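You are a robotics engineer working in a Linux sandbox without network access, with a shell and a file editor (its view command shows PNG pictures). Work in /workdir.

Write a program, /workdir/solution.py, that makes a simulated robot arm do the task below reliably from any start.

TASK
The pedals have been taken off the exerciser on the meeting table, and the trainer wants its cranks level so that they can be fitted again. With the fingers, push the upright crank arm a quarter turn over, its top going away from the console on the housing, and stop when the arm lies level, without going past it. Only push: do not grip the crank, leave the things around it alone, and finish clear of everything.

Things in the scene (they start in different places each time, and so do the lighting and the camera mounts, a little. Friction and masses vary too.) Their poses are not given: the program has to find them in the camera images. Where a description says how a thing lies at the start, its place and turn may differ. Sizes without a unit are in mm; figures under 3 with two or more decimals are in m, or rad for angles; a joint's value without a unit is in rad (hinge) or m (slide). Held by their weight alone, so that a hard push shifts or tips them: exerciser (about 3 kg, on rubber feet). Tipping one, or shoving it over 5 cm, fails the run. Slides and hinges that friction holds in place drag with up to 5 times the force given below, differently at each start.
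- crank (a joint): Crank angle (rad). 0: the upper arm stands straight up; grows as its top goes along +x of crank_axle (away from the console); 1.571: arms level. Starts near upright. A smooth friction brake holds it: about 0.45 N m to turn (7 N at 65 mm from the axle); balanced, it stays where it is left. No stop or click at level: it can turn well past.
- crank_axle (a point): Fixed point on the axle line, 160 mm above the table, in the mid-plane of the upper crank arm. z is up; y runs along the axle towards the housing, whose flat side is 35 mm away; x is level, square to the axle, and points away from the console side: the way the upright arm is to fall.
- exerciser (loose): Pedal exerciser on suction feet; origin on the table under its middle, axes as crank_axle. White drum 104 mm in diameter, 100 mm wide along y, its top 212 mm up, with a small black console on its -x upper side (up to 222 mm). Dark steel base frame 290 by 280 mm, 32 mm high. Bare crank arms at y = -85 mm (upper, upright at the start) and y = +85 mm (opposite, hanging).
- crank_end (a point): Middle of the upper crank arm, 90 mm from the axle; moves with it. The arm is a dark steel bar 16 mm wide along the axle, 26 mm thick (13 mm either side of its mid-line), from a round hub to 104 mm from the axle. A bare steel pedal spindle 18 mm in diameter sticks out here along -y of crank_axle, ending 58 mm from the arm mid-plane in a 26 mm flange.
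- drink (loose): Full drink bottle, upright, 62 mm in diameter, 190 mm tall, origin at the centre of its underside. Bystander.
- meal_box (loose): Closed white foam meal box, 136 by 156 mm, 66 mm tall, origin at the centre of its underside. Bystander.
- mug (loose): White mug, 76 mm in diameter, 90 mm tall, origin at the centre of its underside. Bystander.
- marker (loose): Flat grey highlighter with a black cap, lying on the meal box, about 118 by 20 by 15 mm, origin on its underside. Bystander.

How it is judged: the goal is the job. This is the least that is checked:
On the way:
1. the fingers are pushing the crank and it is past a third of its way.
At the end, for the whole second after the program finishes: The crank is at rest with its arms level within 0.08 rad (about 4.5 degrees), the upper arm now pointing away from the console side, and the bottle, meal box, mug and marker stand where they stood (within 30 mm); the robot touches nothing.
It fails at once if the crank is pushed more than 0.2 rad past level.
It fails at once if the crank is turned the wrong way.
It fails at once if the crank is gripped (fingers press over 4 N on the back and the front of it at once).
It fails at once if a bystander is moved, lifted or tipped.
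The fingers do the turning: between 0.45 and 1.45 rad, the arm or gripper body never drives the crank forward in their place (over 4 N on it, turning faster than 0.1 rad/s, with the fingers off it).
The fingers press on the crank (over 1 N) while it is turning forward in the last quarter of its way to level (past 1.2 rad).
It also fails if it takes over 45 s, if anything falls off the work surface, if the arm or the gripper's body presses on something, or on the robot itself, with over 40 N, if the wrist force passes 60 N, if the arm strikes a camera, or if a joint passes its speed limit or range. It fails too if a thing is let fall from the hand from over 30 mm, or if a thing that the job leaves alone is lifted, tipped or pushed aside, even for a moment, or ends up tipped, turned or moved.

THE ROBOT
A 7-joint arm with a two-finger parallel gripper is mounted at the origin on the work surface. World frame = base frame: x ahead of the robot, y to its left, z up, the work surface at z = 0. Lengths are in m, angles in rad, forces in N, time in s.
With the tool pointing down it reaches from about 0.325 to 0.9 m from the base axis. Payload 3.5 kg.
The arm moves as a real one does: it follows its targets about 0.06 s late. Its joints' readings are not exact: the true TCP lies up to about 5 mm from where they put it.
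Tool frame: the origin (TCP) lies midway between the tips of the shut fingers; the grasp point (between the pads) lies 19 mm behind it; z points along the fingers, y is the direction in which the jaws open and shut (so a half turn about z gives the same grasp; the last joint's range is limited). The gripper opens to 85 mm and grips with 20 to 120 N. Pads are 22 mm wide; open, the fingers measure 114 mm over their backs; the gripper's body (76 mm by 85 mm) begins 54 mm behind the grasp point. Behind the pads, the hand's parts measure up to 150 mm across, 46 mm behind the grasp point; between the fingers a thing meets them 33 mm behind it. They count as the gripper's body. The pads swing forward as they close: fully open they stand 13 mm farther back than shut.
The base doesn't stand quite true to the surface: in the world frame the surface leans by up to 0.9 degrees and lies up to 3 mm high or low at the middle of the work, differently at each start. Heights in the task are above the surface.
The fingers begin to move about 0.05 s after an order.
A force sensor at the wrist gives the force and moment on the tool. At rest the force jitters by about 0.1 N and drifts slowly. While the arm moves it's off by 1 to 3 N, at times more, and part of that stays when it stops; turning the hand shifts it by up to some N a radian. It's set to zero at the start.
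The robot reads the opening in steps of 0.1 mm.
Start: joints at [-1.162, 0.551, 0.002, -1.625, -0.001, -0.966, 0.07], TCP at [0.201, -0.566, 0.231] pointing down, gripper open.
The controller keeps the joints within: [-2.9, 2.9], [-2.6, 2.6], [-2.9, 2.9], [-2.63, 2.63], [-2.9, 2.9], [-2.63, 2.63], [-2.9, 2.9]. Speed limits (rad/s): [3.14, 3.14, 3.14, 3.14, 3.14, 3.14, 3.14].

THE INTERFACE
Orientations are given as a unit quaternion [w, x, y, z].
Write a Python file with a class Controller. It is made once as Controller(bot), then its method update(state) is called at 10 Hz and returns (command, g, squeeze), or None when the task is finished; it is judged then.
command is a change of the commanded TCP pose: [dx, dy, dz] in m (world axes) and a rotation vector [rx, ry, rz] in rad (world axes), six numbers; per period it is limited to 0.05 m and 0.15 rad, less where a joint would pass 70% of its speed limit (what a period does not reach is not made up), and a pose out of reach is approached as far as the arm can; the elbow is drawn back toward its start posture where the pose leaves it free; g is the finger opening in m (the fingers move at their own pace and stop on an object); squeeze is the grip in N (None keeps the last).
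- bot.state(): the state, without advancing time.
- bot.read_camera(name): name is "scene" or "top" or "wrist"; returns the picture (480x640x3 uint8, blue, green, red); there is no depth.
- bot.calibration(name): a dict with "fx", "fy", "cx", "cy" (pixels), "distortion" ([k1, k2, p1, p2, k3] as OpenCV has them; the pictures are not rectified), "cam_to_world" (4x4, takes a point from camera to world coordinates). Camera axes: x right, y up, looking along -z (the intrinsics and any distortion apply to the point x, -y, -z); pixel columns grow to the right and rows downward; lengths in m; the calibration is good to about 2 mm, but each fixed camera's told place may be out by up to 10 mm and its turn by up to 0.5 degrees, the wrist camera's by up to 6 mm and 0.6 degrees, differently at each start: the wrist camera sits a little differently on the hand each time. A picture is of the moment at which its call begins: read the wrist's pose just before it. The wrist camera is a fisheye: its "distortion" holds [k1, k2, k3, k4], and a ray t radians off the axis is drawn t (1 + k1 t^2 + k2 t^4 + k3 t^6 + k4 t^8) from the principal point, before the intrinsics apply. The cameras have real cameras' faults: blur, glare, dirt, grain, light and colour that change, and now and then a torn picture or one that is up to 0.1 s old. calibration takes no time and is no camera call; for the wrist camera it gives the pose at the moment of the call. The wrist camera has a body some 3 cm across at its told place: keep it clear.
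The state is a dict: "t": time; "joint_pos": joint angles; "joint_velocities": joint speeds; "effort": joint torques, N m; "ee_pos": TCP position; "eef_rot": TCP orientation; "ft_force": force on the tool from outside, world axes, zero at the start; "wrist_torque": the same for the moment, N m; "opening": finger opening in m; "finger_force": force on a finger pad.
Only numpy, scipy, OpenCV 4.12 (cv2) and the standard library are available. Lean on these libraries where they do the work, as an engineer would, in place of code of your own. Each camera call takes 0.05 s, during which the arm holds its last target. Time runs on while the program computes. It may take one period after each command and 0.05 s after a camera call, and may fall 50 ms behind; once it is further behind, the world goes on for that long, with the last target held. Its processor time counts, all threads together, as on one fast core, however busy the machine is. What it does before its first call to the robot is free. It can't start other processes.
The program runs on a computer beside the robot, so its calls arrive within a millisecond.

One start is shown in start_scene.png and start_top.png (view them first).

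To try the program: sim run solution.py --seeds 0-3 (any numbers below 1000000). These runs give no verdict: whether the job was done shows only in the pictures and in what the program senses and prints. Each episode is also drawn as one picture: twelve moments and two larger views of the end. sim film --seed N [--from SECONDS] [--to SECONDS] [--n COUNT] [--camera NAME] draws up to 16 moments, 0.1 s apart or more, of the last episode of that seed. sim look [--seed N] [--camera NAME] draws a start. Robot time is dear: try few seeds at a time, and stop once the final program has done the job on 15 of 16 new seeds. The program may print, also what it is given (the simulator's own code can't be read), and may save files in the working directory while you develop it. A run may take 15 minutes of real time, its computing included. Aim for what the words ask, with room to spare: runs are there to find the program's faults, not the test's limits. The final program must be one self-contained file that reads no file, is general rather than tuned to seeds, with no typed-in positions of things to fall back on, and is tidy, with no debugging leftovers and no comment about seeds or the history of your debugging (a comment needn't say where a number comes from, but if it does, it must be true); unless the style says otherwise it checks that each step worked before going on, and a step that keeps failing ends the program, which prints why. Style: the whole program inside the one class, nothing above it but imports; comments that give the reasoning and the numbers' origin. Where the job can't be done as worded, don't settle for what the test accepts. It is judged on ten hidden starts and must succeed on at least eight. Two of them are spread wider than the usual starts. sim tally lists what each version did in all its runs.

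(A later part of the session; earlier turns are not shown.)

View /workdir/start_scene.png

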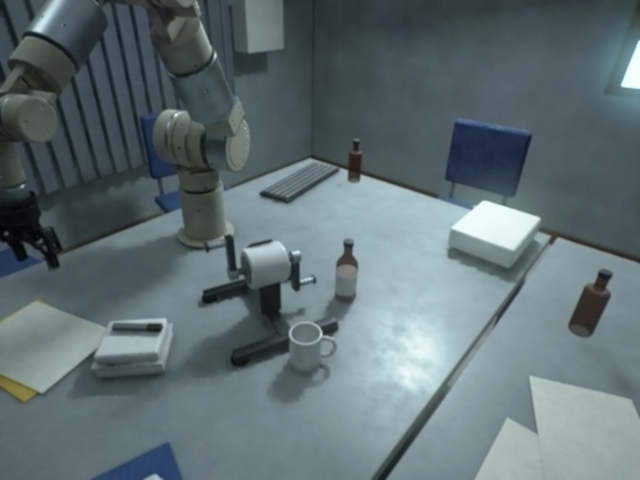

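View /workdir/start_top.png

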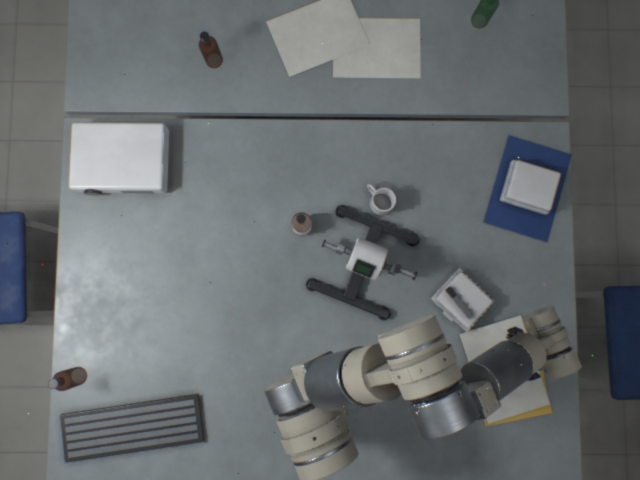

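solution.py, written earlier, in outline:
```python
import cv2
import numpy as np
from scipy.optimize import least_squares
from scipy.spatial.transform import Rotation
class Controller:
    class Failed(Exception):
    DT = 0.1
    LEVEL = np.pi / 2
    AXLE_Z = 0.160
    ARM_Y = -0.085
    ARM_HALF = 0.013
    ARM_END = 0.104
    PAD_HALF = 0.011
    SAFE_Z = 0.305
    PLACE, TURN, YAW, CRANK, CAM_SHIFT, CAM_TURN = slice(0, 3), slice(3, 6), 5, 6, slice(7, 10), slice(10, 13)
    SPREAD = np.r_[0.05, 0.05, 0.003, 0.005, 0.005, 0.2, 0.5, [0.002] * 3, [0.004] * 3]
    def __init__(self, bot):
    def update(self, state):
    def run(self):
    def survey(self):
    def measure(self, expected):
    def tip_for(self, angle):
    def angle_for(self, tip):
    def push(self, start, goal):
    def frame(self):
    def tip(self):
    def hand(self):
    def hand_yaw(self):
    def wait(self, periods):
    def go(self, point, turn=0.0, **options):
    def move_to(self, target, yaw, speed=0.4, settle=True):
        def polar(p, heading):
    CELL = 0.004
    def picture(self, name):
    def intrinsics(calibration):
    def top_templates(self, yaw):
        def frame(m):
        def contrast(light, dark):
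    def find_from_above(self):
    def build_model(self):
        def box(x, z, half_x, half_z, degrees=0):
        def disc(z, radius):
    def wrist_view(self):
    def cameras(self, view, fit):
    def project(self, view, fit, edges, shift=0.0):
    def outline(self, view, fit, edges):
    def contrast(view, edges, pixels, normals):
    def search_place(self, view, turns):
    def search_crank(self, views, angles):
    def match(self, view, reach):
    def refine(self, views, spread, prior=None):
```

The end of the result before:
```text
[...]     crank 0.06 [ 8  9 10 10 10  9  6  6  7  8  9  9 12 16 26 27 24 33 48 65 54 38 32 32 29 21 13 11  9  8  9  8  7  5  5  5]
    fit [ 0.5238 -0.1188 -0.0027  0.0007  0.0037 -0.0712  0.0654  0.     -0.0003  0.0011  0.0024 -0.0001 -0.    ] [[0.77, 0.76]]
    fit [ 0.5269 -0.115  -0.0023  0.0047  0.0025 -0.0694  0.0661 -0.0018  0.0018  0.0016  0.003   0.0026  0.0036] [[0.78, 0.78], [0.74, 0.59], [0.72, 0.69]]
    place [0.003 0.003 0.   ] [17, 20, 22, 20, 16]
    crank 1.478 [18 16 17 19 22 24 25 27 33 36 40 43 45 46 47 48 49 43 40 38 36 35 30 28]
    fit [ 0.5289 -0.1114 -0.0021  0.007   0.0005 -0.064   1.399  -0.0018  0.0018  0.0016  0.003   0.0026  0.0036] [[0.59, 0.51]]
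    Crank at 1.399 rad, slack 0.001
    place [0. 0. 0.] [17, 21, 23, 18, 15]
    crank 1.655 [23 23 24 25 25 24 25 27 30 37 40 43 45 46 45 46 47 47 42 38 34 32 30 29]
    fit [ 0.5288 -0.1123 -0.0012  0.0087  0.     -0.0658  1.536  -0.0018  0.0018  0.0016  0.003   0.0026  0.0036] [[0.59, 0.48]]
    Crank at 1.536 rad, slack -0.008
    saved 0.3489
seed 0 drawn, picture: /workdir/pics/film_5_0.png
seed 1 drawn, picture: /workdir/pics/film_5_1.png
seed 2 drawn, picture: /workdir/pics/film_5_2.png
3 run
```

```bash
cd /workdir; cat > dev/show.py <<'E'
import sys,pickle,cv2,numpy as np
sys.path.insert(0,'.'); from solution import Controller
np.set_printoptions(precision=1,suppress=True,linewidth=170)
def load(key):
    rec,log,fits=pickle.load(open(f'data/run_{key}.pkl','rb')); V=[]
    for k,n,x in rec:
        if n=='wrist':
            if k=='cal': V.append([x,[]])
            else: V[-1][1].append(x)
    return V,log,fits
class B:
    def calibration(s,n): return s.v[0]
    def read_camera(s,n): s.i+=1; return s.v[1][s.i%len(s.v[1])]
c=Controller(B())
def view(v): c.bot.v=v; c.bot.i=0; return c.wrist_view()
def draw(v,fit,size=190,out=475):
    e,uv,n=c.outline(view(v),fit,c.edges); o=((uv.min(0)+uv.max(0))/2-size/2).astype(int).clip(0,[640-size,480-size]); z=out/size
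    I=cv2.resize(v[1][0][o[1]:o[1]+size,o[0]:o[0]+size],(out,out),interpolation=cv2.INTER_CUBIC)
    for p in np.round((uv-o+.5)*z-.5).astype(int).clip(0,out-1): I[p[1],p[0]]=(0,0,255)
    return I
def forces(log,step=2):
    z=None;k=0
    for s in log:
        if s['where'][-1:]==['push']:
            c.fit=s['fit']; c.state=s
            if z is None: z=s['ft_force'];k=0
            t=c.tip(); a=c.angle_for(t); F=-c.frame().inv().apply(s['ft_force']-z); r=np.hypot(t[0]+.011,t[2]-.16)
            if k%step==0: print('%.1f a %.3f'%(s['t'],a),t*1e3,F,'tan %.1f in %.1f'%(F[0]*np.cos(a)-F[2]*np.sin(a),-F[0]*np.sin(a)-F[2]*np.cos(a)),'op',s['opening'])
            k+=1
        elif 'push' not in s['where']: z=None
if __name__=='__main__':
    rows=[]
    for key in sys.argv[2:]:
        V,log,fits=load(key)
        if sys.argv[1]=='f': print(key); forces(log)
        I=[draw(V[n-1],f) for n,_,f in fits][-4:]; rows.append(np.hstack(I+[I[0]*0]*(4-len(I))))
    cv2.imwrite('m.png',np.vstack(rows))
E
python3 dev/show.py f 0.3622 0.3641 0.3489
```

View /workdir/m.png

View /workdir/pics/film_5_1.png

```text
0.3622
12.1 a -0.007 [-24.7 -85.2 251.6] [-0. -0. -0.] tan -0.0 in 0.0 op 0.0
12.3 a 0.039 [-20.4 -85.2 252.4] [ 0.7 -0.3 -0.1] tan 0.7 in 0.1 op 0.0
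12.5 a 0.097 [-15.1 -85.3 251.5] [ 0.6 -0.4  0. ] tan 0.6 in -0.1 op 0.0
12.7 a 0.157 [ -9.8 -85.2 250.8] [ 0.4  0.  -0.2] tan 0.4 in 0.2 op 0.0
12.9 a 0.215 [ -4.7 -85.2 249.8] [ 0.7  0.  -1.1] tan 0.9 in 0.9 op 0.0
13.1 a 0.242 [ -2.3 -85.3 249.4] [ 10.7  -1.2 -15.5] tan 14.1 in 12.5 op -0.0
13.3 a 0.314 [  4.1 -85.3 248.6] [  8.9  -0.7 -18.2] tan 14.1 in 14.6 op -0.0
13.5 a 0.376 [  9.3 -85.4 246.8] [  8.8  -0.9 -17.1] tan 14.4 in 12.7 op -0.0
13.7 a 0.440 [ 14.6 -85.5 244.9] [  7.6  -0.6 -18.1] tan 14.6 in 13.1 op -0.0
13.9 a 0.502 [ 19.6 -85.6 242.9] [  6.3  -0.2 -19.7] tan 15.0 in 14.2 op -0.0
14.1 a 0.564 [ 24.5 -85.6 240.3] [  5.3  -0.6 -19.8] tan 15.1 in 13.9 op -0.0
14.3 a 0.629 [ 29.5 -85.6 237.8] [  4.3  -0.5 -20.6] tan 15.6 in 14.1 op -0.0
14.5 a 0.693 [ 34.6 -85.6 235.3] [  2.4  -0.3 -21. ] tan 15.3 in 14.6 op 0.0
14.7 a 0.752 [ 39.2 -85.6 232.7] [  2.7   0.4 -18.4] tan 14.5 in 11.6 op 0.0
14.9 a 0.811 [ 43.6 -85.6 229.9] [  3.    0.4 -16. ] tan 13.7 in 8.9 op 0.0
15.1 a 0.868 [ 47.8 -85.6 226.9] [  4.1   0.1 -14.9] tan 14.1 in 6.5 op 0.0
15.3 a 0.925 [ 51.8 -85.7 223.6] [  4.3   0.1 -13.5] tan 13.4 in 4.7 op 0.0
15.5 a 0.984 [ 55.7 -85.7 220. ] [  4.6   0.1 -12.7] tan 13.1 in 3.2 op 0.0
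15.7 a 1.044 [ 59.5 -85.7 216. ] [  4.6  -0.5 -11.9] tan 12.7 in 2.0 op -0.0
15.9 a 1.105 [ 63.1 -85.7 211.8] [  5.7  -0.5 -10.5] tan 12.0 in -0.4 op -0.0
16.1 a 1.167 [ 66.4 -85.7 207.2] [  6.5  -0.3 -10.1] tan 11.9 in -2.0 op -0.0
16.3 a 1.229 [ 69.5 -85.7 202.4] [  6.4  -0.1 -10.5] tan 12.1 in -2.5 op -0.0
16.5 a 1.291 [ 72.1 -85.7 197.5] [  6.2  -0.4 -10.8] tan 12.1 in -3.0 op -0.0
16.7 a 1.350 [ 74.4 -85.7 192.5] [  5.6  -0.5 -10.5] tan 11.4 in -3.2 op -0.0
16.9 a 1.377 [ 75.4 -85.7 190.2] [  5.3   0.1 -10.4] tan 11.2 in -3.2 op -0.0
17.1 a 1.389 [ 75.8 -85.7 189.2] [  6.2   0.2 -10.7] tan 11.7 in -4.2 op -0.0
17.6 a 1.398 [ 76.1 -85.7 188.4] [ 5.8  0.6 -7.9] tan 8.7 in -4.3 op -0.0
22.1 a 1.285 [ 74.2 -86.3 198.6] [-0. -0. -0.] tan 0.0 in 0.0 op 0.0
22.3 a 1.320 [ 75.7 -86.7 195.6] [0.3 0.2 0.2] tan -0.1 in -0.3 op 0.0
22.5 a 1.391 [ 77.3 -86.  189.3] [-0.  -0.1  0.3] tan -0.3 in -0.0 op 0.0
22.7 a 1.434 [ 78.7 -86.  185.5] [  4.8  -0.2 -10.3] tan 10.9 in -3.3 op -0.0
22.9 a 1.490 [ 80.1 -86.  180.4] [  4.8  -1.  -10.4] tan 10.8 in -4.0 op -0.0
23.1 a 1.517 [ 80.7 -86.  178. ] [  4.6   0.  -10.9] tan 11.1 in -4.0 op -0.0
23.3 a 1.529 [ 80.9 -86.  176.9] [  4.9  -0.3 -10.5] tan 10.7 in -4.5 op -0.0
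23.8 a 1.537 [ 81.1 -86.  176.1] [ 4.  -0.3 -8.9] tan 9.1 in -3.7 op -0.0
0.3641
12.5 a -0.308 [-52.4 -85.1 247.1] [-0. -0. -0.] tan -0.0 in 0.0 op 0.0
12.7 a -0.262 [-48.3 -85.  249.1] [ 0.4  0.1 -0.6] tan 0.3 in 0.7 op 0.0
12.9 a -0.204 [-42.9 -84.9 249.9] [-0.5  0.2 -0. ] tan -0.5 in -0.1 op 0.0
13.1 a -0.144 [-37.3 -84.9 250.9] [-0.4 -0.2 -0.2] tan -0.4 in 0.1 op 0.0
13.3 a -0.114 [-34.5 -84.9 251.2] [ 6.6 -0.9 -2.1] tan 6.3 in 2.9 op -0.0
13.5 a -0.079 [-31.4 -85.  251.9] [11.8 -2.8 -7.6] tan 11.2 in 8.5 op -0.0
13.7 a -0.014 [-25.3 -85.1 252.9] [ 12.   -3.4 -12.4] tan 11.8 in 12.5 op -0.0
13.9 a 0.049 [-19.5 -85.6 252.8] [ 11.4  -2.9 -11.8] tan 12.0 in 11.2 op -0.0
14.1 a 0.111 [-13.7 -85.9 252.4] [ 10.8  -2.6 -13.9] tan 12.3 in 12.6 op -0.0
14.3 a 0.175 [ -8.  -86.2 251.7] [ 10.5  -2.3 -14.2] tan 12.8 in 12.1 op -0.0
14.5 a 0.238 [ -2.4 -86.4 250.7] [  9.3  -2.2 -14.2] tan 12.4 in 11.6 op -0.0
14.7 a 0.301 [  3.2 -86.6 249.4] [  8.9  -1.8 -15.7] tan 13.2 in 12.4 op -0.0
14.9 a 0.366 [  8.8 -86.8 248. ] [  7.9  -2.1 -15.2] tan 12.9 in 11.4 op -0.0
15.1 a 0.428 [ 13.9 -87.  245.9] [  7.1  -1.9 -17.6] tan 13.7 in 13.1 op -0.0
15.3 a 0.489 [ 18.8 -87.2 243.6] [  6.3  -1.8 -16.9] tan 13.5 in 11.9 op -0.0
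15.5 a 0.553 [ 23.9 -87.3 241.3] [  5.   -2.  -16.7] tan 13.0 in 11.6 op -0.0
15.7 a 0.615 [ 28.7 -87.5 238.8] [  4.   -2.1 -18.3] tan 13.8 in 12.6 op -0.0
15.9 a 0.676 [ 33.3 -87.6 235.9] [  2.9  -1.2 -18.6] tan 13.9 in 12.7 op -0.0
16.1 a 0.735 [ 37.9 -87.6 233.5] [  3.4  -1.2 -16.7] tan 13.7 in 10.1 op 0.0
16.3 a 0.794 [ 42.4 -87.6 230.7] [  3.3  -0.9 -15.4] tan 13.3 in 8.4 op 0.0
16.5 a 0.854 [ 46.8 -87.6 227.6] [  3.9  -0.8 -13.9] tan 13.0 in 6.2 op 0.0
16.7 a 0.914 [ 51.  -87.6 224.2] [  3.8  -0.7 -13. ] tan 12.6 in 4.9 op 0.0
16.9 a 0.974 [ 55.1 -87.6 220.6] [  4.4  -0.2 -12.3] tan 12.7 in 3.2 op 0.0
17.1 a 1.036 [ 59.  -87.6 216.6] [  5.   -0.4 -10.8] tan 11.8 in 1.2 op 0.0
17.3 a 1.097 [ 62.6 -87.6 212.3] [ 5.9  0.2 -9.2] tan 10.9 in -1.1 op -0.0
17.5 a 1.159 [ 66.  -87.6 207.9] [ 5.8 -0.2 -9.7] tan 11.2 in -1.4 op -0.0
17.7 a 1.220 [ 69.1 -87.6 203.2] [  5.1  -0.5 -10. ] tan 11.1 in -1.4 op -0.0
17.9 a 1.281 [ 71.8 -87.6 198.3] [  4.6   0.2 -10.3] tan 11.2 in -1.5 op -0.0
18.1 a 1.340 [ 74.2 -87.6 193.4] [  4.    0.6 -10.4] tan 11.0 in -1.5 op -0.0
18.3 a 1.368 [ 75.2 -87.6 191. ] [  3.9   0.6 -10.6] tan 11.1 in -1.7 op -0.0
18.5 a 1.380 [ 75.6 -87.6 190. ] [  4.4   0.4 -10.5] tan 11.2 in -2.3 op -0.0
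19.0 a 1.388 [ 75.9 -87.6 189.3] [ 4.7  1.7 -9.2] tan 9.9 in -3.0 op -0.0
23.8 a 1.287 [ 74.  -84.4 198.4] [-0. -0. -0.] tan 0.0 in 0.0 op 0.0
24.0 a 1.317 [ 75.9 -84.6 195.9] [-1.  -0.6 -0.1] tan -0.1 in 1.0 op 0.0
24.2 a 1.388 [ 77.3 -84.6 189.6] [  2.5  -1.9 -10.3] tan 10.6 in -0.5 op -0.0
24.4 a 1.426 [ 78.6 -84.6 186.2] [  4.7  -2.8 -10.3] tan 10.9 in -3.2 op -0.0
24.6 a 1.485 [ 80.2 -84.5 180.9] [  4.8  -3.  -10.4] tan 10.8 in -3.8 op -0.0
24.8 a 1.542 [ 81.4 -84.5 175.7] [  4.1  -2.7 -10.4] tan 10.6 in -3.8 op -0.0
25.0 a 1.574 [ 82.  -84.4 172.7] [  4.1  -2.5 -10.9] tan 10.9 in -4.1 op 0.0
25.2 a 1.585 [ 82.2 -84.4 171.7] [  4.3  -2.5 -11.9] tan 11.9 in -4.5 op 0.0
25.7 a 1.594 [ 82.3 -84.4 170.8] [  3.7  -2.5 -11.2] tan 11.1 in -4.0 op 0.0
0.3489
11.5 a -0.134 [-36.4 -85.2 250.9] [-0. -0. -0.] tan -0.0 in 0.0 op 0.0
11.7 a -0.091 [-32.5 -85.2 251.8] [-0.1 -0.2 -0.1] tan -0.1 in 0.1 op 0.0
11.9 a -0.032 [-26.9 -85.1 251.8] [-0.1 -0.2  0.1] tan -0.1 in -0.1 op 0.0
12.1 a 0.028 [-21.4 -85.2 251.8] [ 0.1 -0.2  0.5] tan 0.0 in -0.5 op 0.0
12.3 a 0.076 [-17.1 -85.2 251.5] [ 3.3 -0.5 -3.5] tan 3.6 in 3.3 op -0.0
12.5 a 0.097 [-15.1 -85.3 251.5] [ 11.4  -2.4 -14.3] tan 12.7 in 13.2 op -0.0
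12.7 a 0.166 [ -8.9 -85.4 251. ] [ 10.7  -2.4 -16.1] tan 13.2 in 14.1 op -0.0
12.9 a 0.232 [ -3.1 -85.6 250. ] [ 10.1  -2.6 -15.5] tan 13.4 in 12.8 op 0.0
13.1 a 0.298 [  2.6 -85.8 248.7] [  8.5  -2.3 -16.3] tan 12.9 in 13.1 op 0.0
13.3 a 0.364 [  8.3 -85.9 247.2] [  7.9  -2.8 -17.7] tan 13.7 in 13.8 op 0.0
13.5 a 0.428 [ 13.6 -86.  245.3] [  7.   -2.2 -18.4] tan 14.0 in 13.8 op -0.0
13.7 a 0.491 [ 18.8 -86.1 243.2] [  5.7  -1.6 -17.8] tan 13.4 in 13.1 op -0.0
13.9 a 0.553 [ 23.6 -86.1 240.8] [  4.8  -1.7 -18.8] tan 13.9 in 13.5 op -0.0
14.1 a 0.620 [ 29.  -86.1 238.4] [  2.4  -1.8 -21. ] tan 14.1 in 15.7 op -0.0
14.3 a 0.681 [ 33.4 -86.2 235.4] [  1.9  -2.1 -19.7] tan 13.9 in 14.1 op 0.0
14.5 a 0.742 [ 38.1 -86.1 232.8] [  2.7  -1.3 -17.5] tan 13.8 in 11.1 op 0.0
14.7 a 0.800 [ 42.5 -86.1 230. ] [  2.9  -1.4 -15.7] tan 13.2 in 8.9 op 0.0
14.9 a 0.858 [ 46.7 -86.1 227. ] [  4.1  -1.  -14.3] tan 13.5 in 6.3 op 0.0
15.1 a 0.917 [ 50.7 -86.  223.7] [  5.   -1.1 -13. ] tan 13.4 in 4.0 op 0.0
15.3 a 0.975 [ 54.6 -86.  220.2] [  4.8  -0.6 -12.2] tan 12.8 in 2.9 op 0.0
15.5 a 1.034 [ 58.3 -86.  216.3] [  5.7  -0.8 -11.5] tan 12.8 in 1.0 op 0.0
15.7 a 1.095 [ 61.9 -85.9 212.1] [  5.8  -0.4 -10.6] tan 12.1 in -0.3 op -0.0
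15.9 a 1.157 [ 65.2 -85.9 207.6] [ 6.6 -1.  -9.8] tan 11.7 in -2.1 op -0.0
16.1 a 1.221 [ 68.3 -85.9 202.8] [ 7.4 -0.5 -9.7] tan 11.7 in -3.6 op -0.0
16.3 a 1.282 [ 71.  -85.8 197.9] [  6.3  -0.7 -10.4] tan 11.8 in -3.1 op -0.0
16.5 a 1.343 [ 73.3 -85.8 192.9] [  5.6  -0.2 -10.3] tan 11.3 in -3.1 op -0.0
16.7 a 1.375 [ 74.4 -85.8 190.2] [  6.   -0.4 -10. ] tan 11.0 in -3.9 op -0.0
16.9 a 1.388 [ 74.9 -85.8 189.1] [  6.2  -0.4 -10.3] tan 11.3 in -4.3 op -0.0
17.4 a 1.398 [ 75.2 -85.8 188.2] [ 6.6 -0.7 -7.6] tan 8.6 in -5.2 op -0.0
22.3 a 1.294 [ 74.1 -84.9 197.7] [-0. -0. -0.] tan 0.0 in 0.0 op 0.0
22.5 a 1.337 [ 75.7 -84.6 194.1] [0.2 0.2 0. ] tan 0.0 in -0.2 op 0.0
22.7 a 1.396 [ 77.2 -84.6 188.8] [  3.5  -2.3 -10.6] tan 11.1 in -1.6 op -0.0
22.9 a 1.445 [ 78.7 -84.5 184.5] [  4.7  -2.6 -10.8] tan 11.3 in -3.3 op -0.0
23.1 a 1.500 [ 80.  -84.5 179.4] [  4.7  -2.5 -10.5] tan 10.8 in -3.9 op -0.0
23.3 a 1.525 [ 80.5 -84.5 177.2] [  4.7  -2.6 -10.6] tan 10.8 in -4.2 op -0.0
23.5 a 1.537 [ 80.7 -84.5 176.1] [  4.8  -2.7 -10.9] tan 11.1 in -4.4 op -0.0
24.0 a 1.543 [ 80.8 -84.5 175.5] [ 4.2 -2.2 -9.4] tan 9.5 in -3.9 op -0.0
```

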